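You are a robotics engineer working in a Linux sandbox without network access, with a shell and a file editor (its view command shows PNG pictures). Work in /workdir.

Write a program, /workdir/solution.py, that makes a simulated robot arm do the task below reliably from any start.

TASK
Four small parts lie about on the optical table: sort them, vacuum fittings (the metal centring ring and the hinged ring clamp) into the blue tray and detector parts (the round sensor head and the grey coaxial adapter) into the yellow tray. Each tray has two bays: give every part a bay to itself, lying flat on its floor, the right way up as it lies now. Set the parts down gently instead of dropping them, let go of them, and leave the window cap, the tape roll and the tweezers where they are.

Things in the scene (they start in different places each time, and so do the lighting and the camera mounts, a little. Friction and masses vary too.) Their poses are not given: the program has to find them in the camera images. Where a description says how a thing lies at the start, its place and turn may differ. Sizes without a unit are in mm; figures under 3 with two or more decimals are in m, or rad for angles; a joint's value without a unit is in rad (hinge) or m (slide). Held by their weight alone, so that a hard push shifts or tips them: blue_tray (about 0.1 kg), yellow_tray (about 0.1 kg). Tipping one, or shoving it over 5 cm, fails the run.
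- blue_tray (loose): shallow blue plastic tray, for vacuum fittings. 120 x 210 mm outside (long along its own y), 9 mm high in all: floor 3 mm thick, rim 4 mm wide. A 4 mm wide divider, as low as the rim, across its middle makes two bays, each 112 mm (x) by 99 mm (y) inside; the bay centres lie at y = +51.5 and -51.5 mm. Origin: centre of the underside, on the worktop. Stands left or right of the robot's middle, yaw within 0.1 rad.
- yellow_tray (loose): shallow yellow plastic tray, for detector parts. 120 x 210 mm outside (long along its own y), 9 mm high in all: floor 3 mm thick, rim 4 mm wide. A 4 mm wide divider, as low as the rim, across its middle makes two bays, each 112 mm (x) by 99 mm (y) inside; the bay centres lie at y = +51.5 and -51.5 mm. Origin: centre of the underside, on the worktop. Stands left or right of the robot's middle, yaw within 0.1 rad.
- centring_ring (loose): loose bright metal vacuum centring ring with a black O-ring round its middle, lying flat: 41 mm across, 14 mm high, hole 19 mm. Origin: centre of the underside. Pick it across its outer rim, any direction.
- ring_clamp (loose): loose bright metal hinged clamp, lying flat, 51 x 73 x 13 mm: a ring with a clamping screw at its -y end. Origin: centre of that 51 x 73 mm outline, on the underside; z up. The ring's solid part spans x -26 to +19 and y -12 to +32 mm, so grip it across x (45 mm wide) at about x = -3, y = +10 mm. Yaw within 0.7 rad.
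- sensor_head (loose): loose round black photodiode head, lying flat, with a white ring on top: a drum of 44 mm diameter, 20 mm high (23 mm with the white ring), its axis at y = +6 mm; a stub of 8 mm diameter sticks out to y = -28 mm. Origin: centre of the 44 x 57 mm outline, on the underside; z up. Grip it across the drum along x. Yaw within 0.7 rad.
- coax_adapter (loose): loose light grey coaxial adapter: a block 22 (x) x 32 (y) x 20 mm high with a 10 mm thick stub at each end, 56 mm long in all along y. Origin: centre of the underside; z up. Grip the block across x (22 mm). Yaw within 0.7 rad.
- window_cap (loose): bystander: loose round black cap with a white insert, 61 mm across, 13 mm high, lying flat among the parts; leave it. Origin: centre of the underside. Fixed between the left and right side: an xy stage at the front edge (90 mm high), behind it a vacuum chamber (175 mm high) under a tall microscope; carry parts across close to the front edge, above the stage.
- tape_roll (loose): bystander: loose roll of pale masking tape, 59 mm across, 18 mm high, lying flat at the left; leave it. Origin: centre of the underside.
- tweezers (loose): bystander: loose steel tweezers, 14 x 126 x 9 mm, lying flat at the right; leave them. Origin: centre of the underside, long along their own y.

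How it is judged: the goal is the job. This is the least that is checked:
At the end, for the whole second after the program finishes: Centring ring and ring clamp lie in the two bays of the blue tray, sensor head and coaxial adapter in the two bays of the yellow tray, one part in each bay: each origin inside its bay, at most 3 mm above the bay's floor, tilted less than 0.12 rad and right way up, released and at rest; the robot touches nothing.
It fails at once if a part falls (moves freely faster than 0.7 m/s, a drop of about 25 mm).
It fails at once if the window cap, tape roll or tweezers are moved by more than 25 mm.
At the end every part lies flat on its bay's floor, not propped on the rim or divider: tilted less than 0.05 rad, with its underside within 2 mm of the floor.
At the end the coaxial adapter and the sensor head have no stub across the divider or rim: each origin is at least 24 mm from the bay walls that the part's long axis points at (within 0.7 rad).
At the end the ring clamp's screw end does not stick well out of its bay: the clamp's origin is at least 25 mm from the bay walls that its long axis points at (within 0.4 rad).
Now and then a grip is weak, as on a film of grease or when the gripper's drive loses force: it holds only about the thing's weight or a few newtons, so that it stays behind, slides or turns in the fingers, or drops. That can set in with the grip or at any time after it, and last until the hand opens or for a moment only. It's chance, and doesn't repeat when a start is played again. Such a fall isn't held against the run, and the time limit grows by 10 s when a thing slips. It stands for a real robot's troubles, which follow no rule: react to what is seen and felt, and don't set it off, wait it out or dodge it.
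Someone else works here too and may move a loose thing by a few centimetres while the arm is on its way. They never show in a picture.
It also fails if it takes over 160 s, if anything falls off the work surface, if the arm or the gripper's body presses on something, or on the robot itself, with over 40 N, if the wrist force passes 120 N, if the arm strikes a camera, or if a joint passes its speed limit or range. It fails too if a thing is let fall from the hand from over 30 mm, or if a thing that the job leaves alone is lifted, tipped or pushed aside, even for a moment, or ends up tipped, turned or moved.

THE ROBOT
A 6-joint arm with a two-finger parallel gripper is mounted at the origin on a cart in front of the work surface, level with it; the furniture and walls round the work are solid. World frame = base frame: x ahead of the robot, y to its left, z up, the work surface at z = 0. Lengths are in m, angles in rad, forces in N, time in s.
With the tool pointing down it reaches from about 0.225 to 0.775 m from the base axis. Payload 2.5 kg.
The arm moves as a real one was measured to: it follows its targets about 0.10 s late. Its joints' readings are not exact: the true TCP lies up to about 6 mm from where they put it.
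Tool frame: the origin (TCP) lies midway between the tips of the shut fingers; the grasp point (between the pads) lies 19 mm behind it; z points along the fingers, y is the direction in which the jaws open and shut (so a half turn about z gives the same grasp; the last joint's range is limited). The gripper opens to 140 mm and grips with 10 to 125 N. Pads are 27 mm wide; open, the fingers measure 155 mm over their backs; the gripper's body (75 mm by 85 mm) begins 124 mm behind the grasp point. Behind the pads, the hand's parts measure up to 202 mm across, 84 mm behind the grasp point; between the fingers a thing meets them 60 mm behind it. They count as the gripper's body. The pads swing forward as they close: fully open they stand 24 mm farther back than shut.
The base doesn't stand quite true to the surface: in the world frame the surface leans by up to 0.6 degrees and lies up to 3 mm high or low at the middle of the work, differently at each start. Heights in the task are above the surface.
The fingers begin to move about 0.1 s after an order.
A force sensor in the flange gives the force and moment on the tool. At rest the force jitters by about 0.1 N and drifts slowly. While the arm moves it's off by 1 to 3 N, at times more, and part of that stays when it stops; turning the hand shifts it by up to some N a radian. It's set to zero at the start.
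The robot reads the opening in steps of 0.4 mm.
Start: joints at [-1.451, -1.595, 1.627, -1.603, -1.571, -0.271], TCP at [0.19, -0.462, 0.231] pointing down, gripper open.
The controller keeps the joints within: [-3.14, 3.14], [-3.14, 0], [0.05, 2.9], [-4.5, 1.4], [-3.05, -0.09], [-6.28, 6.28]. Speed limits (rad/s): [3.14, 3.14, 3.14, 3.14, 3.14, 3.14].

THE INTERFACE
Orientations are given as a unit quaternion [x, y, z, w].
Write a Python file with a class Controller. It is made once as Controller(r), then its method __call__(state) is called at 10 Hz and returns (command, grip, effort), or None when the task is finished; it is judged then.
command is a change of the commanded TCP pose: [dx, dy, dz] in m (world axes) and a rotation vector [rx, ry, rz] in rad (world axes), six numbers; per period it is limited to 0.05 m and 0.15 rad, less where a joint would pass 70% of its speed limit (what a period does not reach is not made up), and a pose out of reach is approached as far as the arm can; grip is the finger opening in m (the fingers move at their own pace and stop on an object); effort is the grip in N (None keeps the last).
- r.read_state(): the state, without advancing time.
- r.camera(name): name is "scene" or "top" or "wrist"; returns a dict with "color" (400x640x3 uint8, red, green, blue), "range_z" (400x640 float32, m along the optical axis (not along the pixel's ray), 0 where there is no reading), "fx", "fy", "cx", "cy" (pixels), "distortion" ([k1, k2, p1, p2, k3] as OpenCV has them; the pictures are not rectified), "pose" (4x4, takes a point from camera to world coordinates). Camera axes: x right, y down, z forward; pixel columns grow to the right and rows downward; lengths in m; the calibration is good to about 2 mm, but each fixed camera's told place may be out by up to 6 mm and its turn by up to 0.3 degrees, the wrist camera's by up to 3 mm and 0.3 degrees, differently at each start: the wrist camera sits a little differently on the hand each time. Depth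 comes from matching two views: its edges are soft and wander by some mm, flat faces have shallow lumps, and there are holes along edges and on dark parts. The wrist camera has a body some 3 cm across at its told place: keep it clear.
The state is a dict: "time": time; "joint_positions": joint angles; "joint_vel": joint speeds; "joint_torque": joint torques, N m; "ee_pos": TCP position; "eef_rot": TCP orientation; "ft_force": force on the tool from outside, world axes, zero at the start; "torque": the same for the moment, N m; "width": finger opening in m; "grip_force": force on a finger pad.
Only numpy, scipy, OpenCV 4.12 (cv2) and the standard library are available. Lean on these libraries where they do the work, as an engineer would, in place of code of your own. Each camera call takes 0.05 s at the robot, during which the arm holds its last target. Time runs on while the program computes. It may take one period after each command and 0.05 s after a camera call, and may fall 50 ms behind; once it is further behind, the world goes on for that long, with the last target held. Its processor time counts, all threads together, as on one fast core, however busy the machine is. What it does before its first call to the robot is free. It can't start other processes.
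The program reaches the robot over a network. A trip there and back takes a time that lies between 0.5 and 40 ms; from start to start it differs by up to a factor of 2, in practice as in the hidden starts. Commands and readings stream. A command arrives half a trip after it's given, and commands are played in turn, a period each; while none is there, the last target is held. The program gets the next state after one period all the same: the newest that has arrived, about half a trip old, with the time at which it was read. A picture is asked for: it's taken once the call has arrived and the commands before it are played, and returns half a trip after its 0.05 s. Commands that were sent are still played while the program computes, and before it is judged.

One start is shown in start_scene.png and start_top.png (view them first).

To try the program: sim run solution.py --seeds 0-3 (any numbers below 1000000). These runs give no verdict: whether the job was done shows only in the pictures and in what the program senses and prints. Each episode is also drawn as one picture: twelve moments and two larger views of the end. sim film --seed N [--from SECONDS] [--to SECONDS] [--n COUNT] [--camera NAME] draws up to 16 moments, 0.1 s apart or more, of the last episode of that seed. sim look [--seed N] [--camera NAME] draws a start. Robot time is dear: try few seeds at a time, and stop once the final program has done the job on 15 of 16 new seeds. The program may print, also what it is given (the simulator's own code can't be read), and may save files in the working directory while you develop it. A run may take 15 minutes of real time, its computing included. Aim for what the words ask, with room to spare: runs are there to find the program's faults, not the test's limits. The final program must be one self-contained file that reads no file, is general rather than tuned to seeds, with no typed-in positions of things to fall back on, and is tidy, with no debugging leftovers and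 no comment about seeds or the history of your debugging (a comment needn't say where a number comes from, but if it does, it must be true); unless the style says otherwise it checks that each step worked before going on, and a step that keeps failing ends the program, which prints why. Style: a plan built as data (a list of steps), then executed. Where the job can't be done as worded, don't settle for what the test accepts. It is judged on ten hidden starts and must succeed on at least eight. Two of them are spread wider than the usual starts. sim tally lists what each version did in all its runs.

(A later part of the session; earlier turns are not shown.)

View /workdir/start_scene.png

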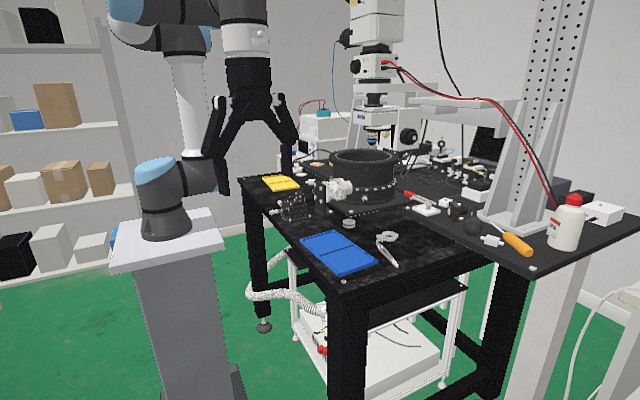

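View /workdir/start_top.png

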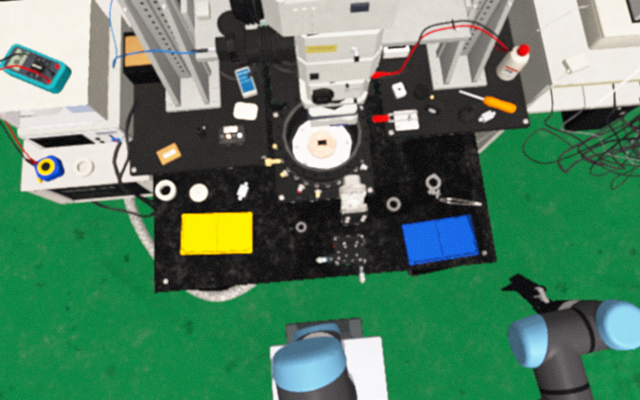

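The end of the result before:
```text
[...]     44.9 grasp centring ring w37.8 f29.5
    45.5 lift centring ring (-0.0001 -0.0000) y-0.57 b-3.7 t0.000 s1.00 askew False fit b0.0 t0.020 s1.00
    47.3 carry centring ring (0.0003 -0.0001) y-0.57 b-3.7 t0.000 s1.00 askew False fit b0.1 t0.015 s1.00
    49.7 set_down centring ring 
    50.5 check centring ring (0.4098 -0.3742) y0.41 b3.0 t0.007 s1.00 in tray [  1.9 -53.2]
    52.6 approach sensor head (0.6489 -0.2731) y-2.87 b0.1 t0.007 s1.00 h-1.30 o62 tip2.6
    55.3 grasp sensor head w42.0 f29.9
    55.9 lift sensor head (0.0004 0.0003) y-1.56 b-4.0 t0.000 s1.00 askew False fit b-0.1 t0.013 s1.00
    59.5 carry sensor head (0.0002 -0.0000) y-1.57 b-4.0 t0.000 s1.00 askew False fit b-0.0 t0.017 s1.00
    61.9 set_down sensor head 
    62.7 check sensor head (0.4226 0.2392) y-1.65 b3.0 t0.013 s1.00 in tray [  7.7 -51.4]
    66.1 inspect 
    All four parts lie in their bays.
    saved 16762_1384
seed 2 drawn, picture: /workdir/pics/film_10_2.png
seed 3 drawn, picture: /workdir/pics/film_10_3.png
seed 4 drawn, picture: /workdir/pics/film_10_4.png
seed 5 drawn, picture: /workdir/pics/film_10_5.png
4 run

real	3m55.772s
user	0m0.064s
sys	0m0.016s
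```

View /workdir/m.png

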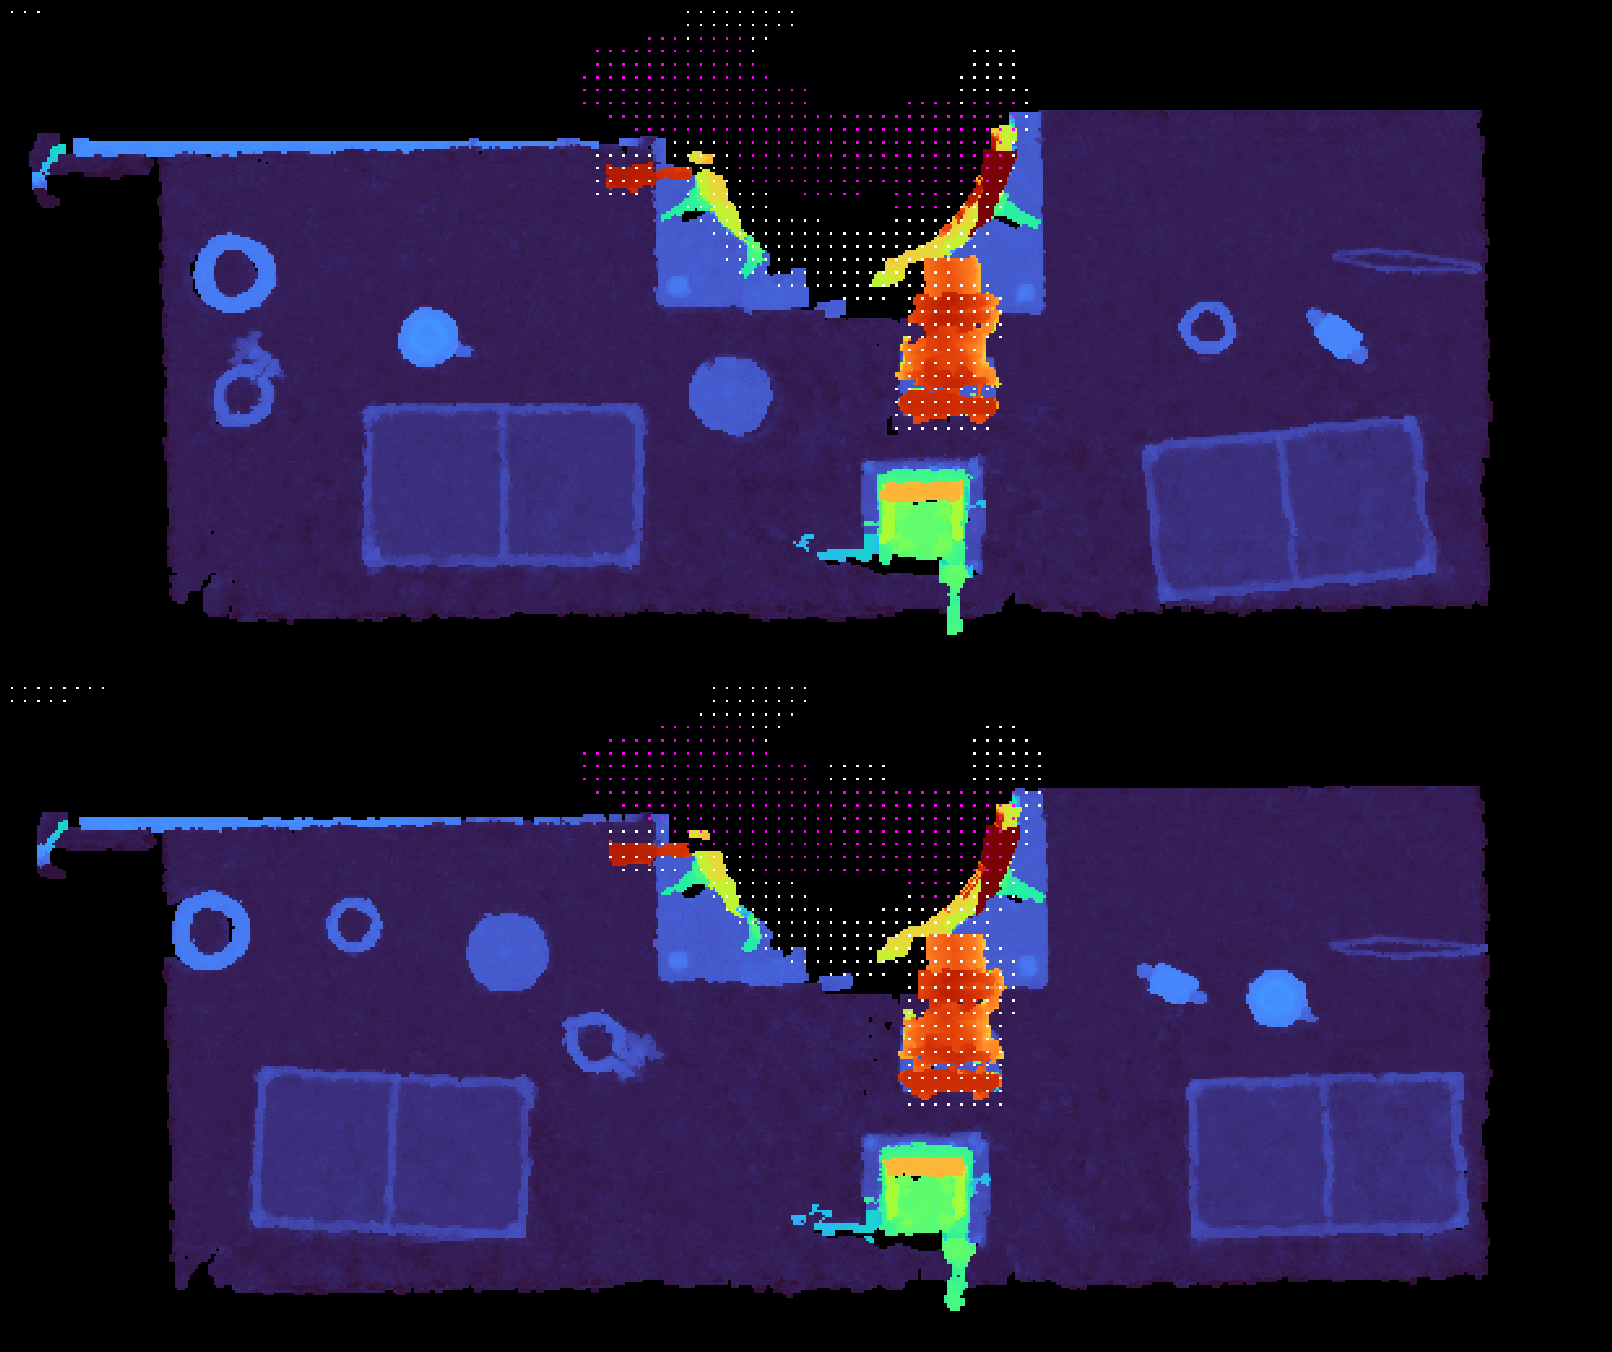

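```bash
cd /workdir; cat > lg.py <<'E'
import pickle,sys,numpy as np
L=pickle.load(open('d/r_%s.log'%sys.argv[1],'rb'));a,b=map(float,sys.argv[2:4])
for l in L:
    if a<=l['time']<=b: print('%.2f'%l['time'],l['cur'],(l['ee_pos']*1e3).round(1),'tz%.1f'%(l['target'][2]*1e3),l['ft_force'].round(1),'g%.1f w%.1f f%.1f'%(l['grip']*1e3,l['width']*1e3,l['grip_force']))
E
python3 lg.py 16762_1384 9.8 11.6; python3 lg.py 16762_1384 14 17; python3 lg.py 16762_1384 35 40; python3 lg.py 16762_1383 10.5 12.3
```

View /workdir/pics/film_10_5.png

```text
9.86 ('touch_table',) [535.1 409.1  21.1] tz8.3 [-1.9 -3.2  0.3] g0.0 w0.0 f0.0
9.96 ('touch_table',) [534.9 408.9  10.7] tz3.7 [-2.5 -2.8 -0.6] g0.0 w0.0 f0.0
10.06 ('touch_table',) [534.8 408.9   5. ] tz3.7 [-1.9 -3.5 -0.2] g0.0 w0.0 f0.0
10.16 ('touch_table',) [534.9 408.9   3.7] tz3.7 [-1.9 -3.1  0.1] g0.0 w0.0 f0.0
10.26 ('touch_table',) [535.  409.    3.6] tz3.7 [-1.9 -3.1  0.1] g0.0 w0.0 f0.0
10.36 ('touch_table',) [535.  409.    3.6] tz3.1 [-1.8 -3.1  0.3] g0.0 w0.0 f0.0
10.46 ('touch_table',) [535.  409.    3.2] tz2.5 [-2.2 -2.9  0.3] g0.0 w0.0 f0.0
10.56 ('touch_table',) [535.  409.    2.6] tz1.9 [-2.  -3.1  0.4] g0.0 w0.0 f0.0
10.66 ('touch_table',) [535. 409.   2.] tz1.3 [-2.  -3.2  0.2] g0.0 w0.0 f0.0
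10.76 ('touch_table',) [535.  409.    1.4] tz0.7 [-1.8 -3.2  0.7] g0.0 w0.0 f0.0
10.86 ('touch_table',) [535.  409.    0.8] tz0.1 [-2.  -2.9  0.5] g0.0 w0.0 f0.0
10.96 ('touch_table',) [5.35e+02 4.09e+02 2.00e-01] tz-0.5 [-2.  -3.1  0.9] g0.0 w0.0 f0.0
11.06 ('touch_table',) [ 5.35e+02  4.09e+02 -4.00e-01] tz-1.1 [-1.8 -3.3  0.7] g0.0 w0.0 f0.0
11.16 ('touch_table',) [535. 409.  -1.] tz-1.7 [-1.8 -3.   0.4] g0.0 w0.0 f0.0
11.26 ('touch_table',) [535.  409.   -1.3] tz-2.3 [-5.2 -4.9  8.9] g0.0 w0.0 f4.3
11.36 ('touch_table',) [535.1 409.1  -1.3] tz-1.3 [-6.7 -5.9 11.4] g0.0 w0.0 f5.6
11.46 ('touch_table',) [534.9 409.   -0.9] tz3.9 [-2.1 -3.3 -0.5] g0.0 w-0.0 f0.0
11.56 ('touch_table',) [534.8 408.9   3.1] tz14.4 [-2.1 -3.  -1.2] g0.0 w-0.0 f0.0
14.04 ('grasp', 'coaxial adapter') [564.1 339.4  29.4] tz28.0 [-0.  -6.5 -0.8] g40.0 w40.1 f0.0
14.14 ('grasp', 'coaxial adapter') [564.2 339.1  28. ] tz28.0 [-0.5 -6.2  0.4] g40.0 w40.1 f0.0
14.24 ('grasp', 'coaxial adapter') [564.3 339.1  28. ] tz28.0 [-0.1 -6.1  0.5] g40.0 w40.1 f0.0
14.34 ('grasp', 'coaxial adapter') [564.4 339.2  27.8] tz25.5 [-0.2 -6.2  0.6] g40.0 w40.1 f0.0
14.44 ('grasp', 'coaxial adapter') [564.4 339.2  26.1] tz23.0 [ 0.  -6.3  0.4] g40.0 w40.1 f0.0
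14.54 ('grasp', 'coaxial adapter') [564.3 339.1  23.6] tz20.5 [-0.3 -6.5  1. ] g40.0 w40.1 f0.0
14.64 ('grasp', 'coaxial adapter') [564.3 339.1  21.1] tz18.0 [ 0.1 -6.4  0.6] g40.0 w40.1 f0.0
14.74 ('grasp', 'coaxial adapter') [564.3 339.1  18.6] tz15.5 [-0.1 -6.1  0.6] g40.0 w40.1 f0.0
14.84 ('grasp', 'coaxial adapter') [564.3 339.1  16.1] tz13.0 [-0.1 -6.4  0.8] g40.0 w40.1 f0.0
14.94 ('grasp', 'coaxial adapter') [564.3 339.1  13.6] tz10.5 [-0.5 -6.5  0.3] g40.0 w40.1 f0.0
15.04 ('grasp', 'coaxial adapter') [564.3 339.1  11.1] tz8.0 [-0.1 -5.8  0.7] g40.0 w40.1 f0.0
15.14 ('grasp', 'coaxial adapter') [564.3 339.1   8.6] tz5.5 [-0.2 -6.3  0.3] g40.0 w40.1 f0.0
15.24 ('grasp', 'coaxial adapter') [564.3 339.1   6.1] tz3.0 [-0.7 -6.2  0.8] g40.0 w40.1 f0.0
15.34 ('grasp', 'coaxial adapter') [564.3 339.1   3.6] tz0.8 [ 0.4 -6.2 -0.2] g40.0 w40.1 f0.0
15.44 ('grasp', 'coaxial adapter') [564.3 339.1   1.5] tz0.8 [-0.1 -6.3 -0.1] g40.0 w40.1 f0.0
15.54 ('grasp', 'coaxial adapter') [564.3 339.1   0.9] tz0.8 [-0.2 -6.4  0.5] g40.0 w40.1 f0.0
15.64 ('grasp', 'coaxial adapter') [564.3 339.1   0.8] tz0.8 [-0.1 -6.5  0.6] g32.0 w40.1 f0.0
15.74 ('grasp', 'coaxial adapter') [564.3 339.1   0.8] tz0.8 [-0.1 -6.4  0.2] g24.0 w32.1 f0.0
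15.84 ('grasp', 'coaxial adapter') [564.3 339.1   0.8] tz0.8 [-0.1 -6.3  0.5] g0.0 w24.2 f0.0
15.94 ('grasp', 'coaxial adapter') [564.5 339.2   1.1] tz0.8 [-0.3 -6.5 -0.1] g0.0 w20.4 f29.9
16.04 ('grasp', 'coaxial adapter') [564.4 339.2   1. ] tz0.8 [-0.3 -6.5  2. ] g0.0 w20.4 f30.2
16.14 ('grasp', 'coaxial adapter') [564.4 339.2   1. ] tz0.8 [-0.4 -6.3  2. ] g0.0 w20.4 f30.1
16.24 ('grasp', 'coaxial adapter') [564.4 339.1   0.9] tz0.8 [ 0.1 -6.5  0.4] g0.0 w21.9 f2.9
16.34 ('let_go', 'coaxial adapter') [564.4 339.1   0.9] tz0.8 [-0.  -6.6  0.4] g40.0 w21.9 f2.7
16.44 ('let_go', 'coaxial adapter') [564.3 339.1   0.8] tz0.8 [-0.2 -6.5  0.3] g40.0 w35.9 f0.0
16.54 ('let_go', 'coaxial adapter') [564.3 339.1   0.8] tz0.8 [-0.  -6.5  0.3] g40.0 w40.1 f0.0
16.64 ('let_go', 'coaxial adapter') [564.3 339.1   0.8] tz0.8 [-0.  -6.4  0.5] g40.0 w40.1 f0.0
16.74 ('let_go', 'coaxial adapter') [564.2 339.1   1.1] tz5.9 [ 0.  -6.3 -0.4] g40.0 w40.1 f0.0
16.84 ('let_go', 'coaxial adapter') [564.1 339.    5.1] tz16.0 [-0.4 -6.2 -0.9] g40.0 w40.1 f0.0
16.94 ('let_go', 'coaxial adapter') [564.1 339.1  14. ] tz31.1 [-0.2 -5.9 -1.2] g40.0 w40.1 f0.0
35.04 ('carry', 'ring clamp') [490.7 183.2  45. ] tz44.5 [ 0.   1.3 -0.8] g0.0 w41.6 f29.7
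35.14 ('carry', 'ring clamp') [469.3 163.5  44.8] tz44.2 [ 0.2  1.1 -0.2] g0.0 w41.6 f29.7
35.24 ('carry', 'ring clamp') [447.9 143.7  44.6] tz43.9 [ 0.1 -0.1 -1. ] g0.0 w41.6 f29.7
35.34 ('carry', 'ring clamp') [426.5 123.8  44.3] tz43.7 [-0.4  0.1 -0.7] g0.0 w41.6 f29.7
35.44 ('carry', 'ring clamp') [407.2 103.3  44.2] tz46.6 [-2.9  1.8 -0.7] g0.0 w41.6 f29.7
35.54 ('carry', 'ring clamp') [400.9  77.8  47.6] tz68.8 [-0.9 -1.5 -3.7] g0.0 w41.6 f29.7
35.64 ('carry', 'ring clamp') [400.2  54.1  64.2] tz90.9 [-1.7 -1.  -1.6] g0.0 w41.6 f29.7
35.74 ('carry', 'ring clamp') [400.6  31.3  85.4] tz105.6 [-1.5 -0.1  0.2] g0.0 w41.6 f29.7
35.84 ('carry', 'ring clamp') [400.9   6.8 101.2] tz105.7 [-0.5 -0.7  2.3] g0.0 w41.6 f29.7
35.94 ('carry', 'ring clamp') [400.7 -21.  105.4] tz105.4 [-1.3 -1.1  0.7] g0.0 w41.6 f29.7
36.04 ('carry', 'ring clamp') [400.2 -49.5 106.4] tz119.0 [-1.4 -0.1 -3.4] g0.0 w41.6 f29.7
36.14 ('carry', 'ring clamp') [400.3 -75.8 115.5] tz122.4 [-1.2 -0.2 -0.6] g0.0 w41.6 f29.7
36.24 ('carry', 'ring clamp') [ 400.9 -102.5  120. ] tz104.8 [-1.8 -1.4  3.9] g0.0 w41.6 f29.7
36.34 ('carry', 'ring clamp') [ 400.5 -127.2  109.2] tz100.4 [-2.1 -0.8 -1.6] g0.0 w41.6 f29.7
36.44 ('carry', 'ring clamp') [ 400.5 -153.7  100.5] tz78.0 [-1.2 -2.6  2.5] g0.0 w41.6 f29.7
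36.54 ('carry', 'ring clamp') [ 400.7 -177.5   82.7] tz55.7 [-1.8 -1.7  1.2] g0.0 w41.6 f29.7
36.64 ('carry', 'ring clamp') [ 400.7 -199.7   61.8] tz48.3 [-4.  -1.8 -2.2] g0.0 w41.6 f29.7
36.74 ('carry', 'ring clamp') [ 405.3 -224.1   51. ] tz49.3 [-3.1 -3.1 -2.6] g0.0 w41.6 f29.7
36.84 ('carry', 'ring clamp') [ 411.7 -245.9   49.3] tz50.0 [-2.5 -3.6 -0.8] g0.0 w41.6 f29.7
36.94 ('carry', 'ring clamp') [ 416.6 -261.4   49.7] tz50.3 [-1.7 -4.  -0.5] g0.0 w41.6 f29.7
37.04 ('carry', 'ring clamp') [ 419.3 -269.9   50.1] tz50.3 [-2.1 -4.3 -0.4] g0.0 w41.6 f29.7
37.14 ('carry', 'ring clamp') [ 420.  -271.9   50.2] tz50.3 [-2.1 -2.4 -0.8] g0.0 w41.6 f29.7
37.24 ('carry', 'ring clamp') [ 420.1 -272.1   50.2] tz50.3 [-2.4 -2.3 -0.4] g0.0 w41.6 f29.7
37.43 ('set_down', 'ring clamp') [ 420.3 -272.1   50.2] tz50.3 [-2.9 -2.6 -0.5] g0.0 w41.6 f29.7
37.53 ('set_down', 'ring clamp') [ 421.7 -272.2   49.9] tz45.4 [-1.6 -2.9  0.7] g0.0 w41.6 f29.7
37.63 ('set_down', 'ring clamp') [ 422.3 -272.2   45.9] tz35.5 [-2.5 -2.9  0.7] g0.0 w41.6 f29.7
37.73 ('set_down', 'ring clamp') [ 422.4 -272.3   37.2] tz20.7 [-2.6 -2.8  1.1] g0.0 w41.6 f29.7
37.83 ('set_down', 'ring clamp') [ 422.3 -272.2   24.2] tz10.9 [-2.6 -3.2 -1. ] g0.0 w41.6 f29.7
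37.93 ('set_down', 'ring clamp') [ 422.1 -272.    13.4] tz6.0 [-1.8 -2.4 -1.2] g0.0 w41.6 f29.7
38.03 ('set_down', 'ring clamp') [ 422.1 -272.     7.5] tz6.0 [-2.2 -2.8 -1.1] g0.0 w41.6 f29.7
38.13 ('set_down', 'ring clamp') [ 422.1 -272.     6. ] tz6.0 [-2.3 -2.8 -0. ] g0.0 w41.6 f29.7
38.23 ('set_down', 'ring clamp') [ 422.2 -272.1    5.9] tz6.0 [-2.2 -3.   0. ] g0.0 w41.6 f29.7
38.33 ('set_down', 'ring clamp') [ 422.2 -272.1    5.9] tz5.3 [-2.1 -2.9 -0.1] g0.0 w41.6 f29.7
38.43 ('set_down', 'ring clamp') [ 422.2 -272.1    5.4] tz4.6 [-1.8 -3.  -0.2] g0.0 w41.6 f29.7
38.53 ('set_down', 'ring clamp') [ 422.2 -272.1    4.7] tz3.9 [-2.2 -3.1 -0.3] g0.0 w41.6 f29.7
38.63 ('set_down', 'ring clamp') [ 422.2 -272.1    4. ] tz3.2 [-2.2 -3.1 -0.4] g0.0 w41.6 f29.7
38.73 ('set_down', 'ring clamp') [ 422.2 -272.1    3.3] tz2.5 [-2.3 -3.3 -0.4] g0.0 w41.6 f29.7
38.83 ('set_down', 'ring clamp') [ 422.2 -272.1    2.6] tz1.8 [-2.4 -3.2 -0.3] g0.0 w41.6 f29.7
38.93 ('set_down', 'ring clamp') [ 422.2 -272.1    1.9] tz1.1 [-2.  -3.2 -0. ] g0.0 w41.6 f29.7
39.03 ('set_down', 'ring clamp') [ 422.2 -272.1    1.2] tz0.4 [-2.2 -3.  -0.3] g0.0 w41.6 f29.7
39.13 ('set_down', 'ring clamp') [ 422.4 -272.3    0.8] tz-0.3 [-3.5 -1.6 11.2] g0.0 w41.6 f30.5
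39.23 ('set_down', 'ring clamp') [ 422.7 -272.6    0.7] tz0.8 [-3.9 -1.  15. ] g0.0 w41.6 f30.9
39.33 ('set_down', 'ring clamp') [ 422.6 -272.5    1. ] tz0.8 [-1.8 -3.2  2.8] g43.6 w41.6 f29.9
39.43 ('set_down', 'ring clamp') [ 422.3 -272.2    0.9] tz0.8 [-1.9 -3.3  0.4] g47.6 w43.5 f4.7
39.53 ('set_down', 'ring clamp') [ 422.2 -272.2    0.8] tz0.8 [-2.  -2.9  0.3] g53.6 w47.6 f0.0
39.63 ('set_down', 'ring clamp') [ 422.2 -272.1    0.8] tz0.8 [-2.3 -3.1  0.3] g53.6 w53.3 f0.0
39.73 ('set_down', 'ring clamp') [ 422.2 -272.1    0.8] tz0.8 [-2.  -3.   0.4] g53.6 w53.7 f0.0
39.83 ('check', 'ring clamp') [ 422.1 -272.     1.3] tz7.5 [-2.1 -3.2 -0.9] g53.6 w53.7 f0.0
39.93 ('check', 'ring clamp') [ 422.  -272.     6.6] tz21.0 [-1.9 -3.2 -0.7] g53.6 w53.7 f0.0
10.51 ('touch_table',) [543.  309.    3.3] tz2.5 [-2.2  0.2  0.2] g0.0 w0.0 f0.0
10.61 ('touch_table',) [543.  309.    2.7] tz1.9 [-1.9  0.2 -0.1] g0.0 w0.0 f0.0
10.71 ('touch_table',) [543.  309.    2.1] tz1.3 [-1.9  0.1  0. ] g0.0 w0.0 f0.0
10.81 ('touch_table',) [543.  309.    1.5] tz0.7 [-2.   0.2  0. ] g0.0 w0.0 f0.0
10.91 ('touch_table',) [543.  309.    0.9] tz0.1 [-1.9  0.1  0.3] g0.0 w0.0 f0.0
11.01 ('touch_table',) [5.43e+02 3.09e+02 3.00e-01] tz-0.5 [-1.7  0.4  0. ] g0.0 w0.0 f0.0
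11.11 ('touch_table',) [ 5.43e+02  3.09e+02 -3.00e-01] tz-1.1 [-1.9  0.1  0.1] g0.0 w0.0 f0.0
11.21 ('touch_table',) [543.  309.   -0.9] tz-1.7 [-1.7  0.2  0.1] g0.0 w0.0 f0.0
11.31 ('touch_table',) [543.  309.   -1.5] tz-2.3 [-1.9  0.1 -0.3] g0.0 w0.0 f0.0
11.41 ('touch_table',) [543.  309.   -2.1] tz-2.9 [-1.9  0.3 -0.1] g0.0 w0.0 f0.0
11.51 ('touch_table',) [543.  309.   -2.7] tz-3.5 [-2.1  0.3 -0.3] g0.0 w0.0 f0.0
11.61 ('touch_table',) [543.  309.   -3.3] tz-4.1 [-2.   0.3 -0.1] g0.0 w0.0 f0.0
11.71 ('touch_table',) [543.  309.   -3.9] tz-4.7 [-2.2  0.5  0.1] g0.0 w0.0 f0.0
11.81 ('touch_table',) [543.  309.   -4.5] tz-5.3 [-2.3  0.2 -0.4] g0.0 w0.0 f0.0
11.91 ('touch_table',) [543.  309.   -5.1] tz-5.9 [-1.7  0.1 -0.3] g0.0 w0.0 f0.0
12.01 ('touch_table',) [543.  309.   -5.3] tz-6.5 [-7.2 -1.7 11.4] g0.0 w0.0 f5.8
12.11 ('touch_table',) [543.1 309.1  -5.4] tz-5.3 [-9.6 -2.5 16. ] g0.0 w0.0 f8.0
12.21 ('touch_table',) [542.9 309.   -5. ] tz0.4 [-2.   0.3 -0.8] g0.0 w-0.0 f0.0
```

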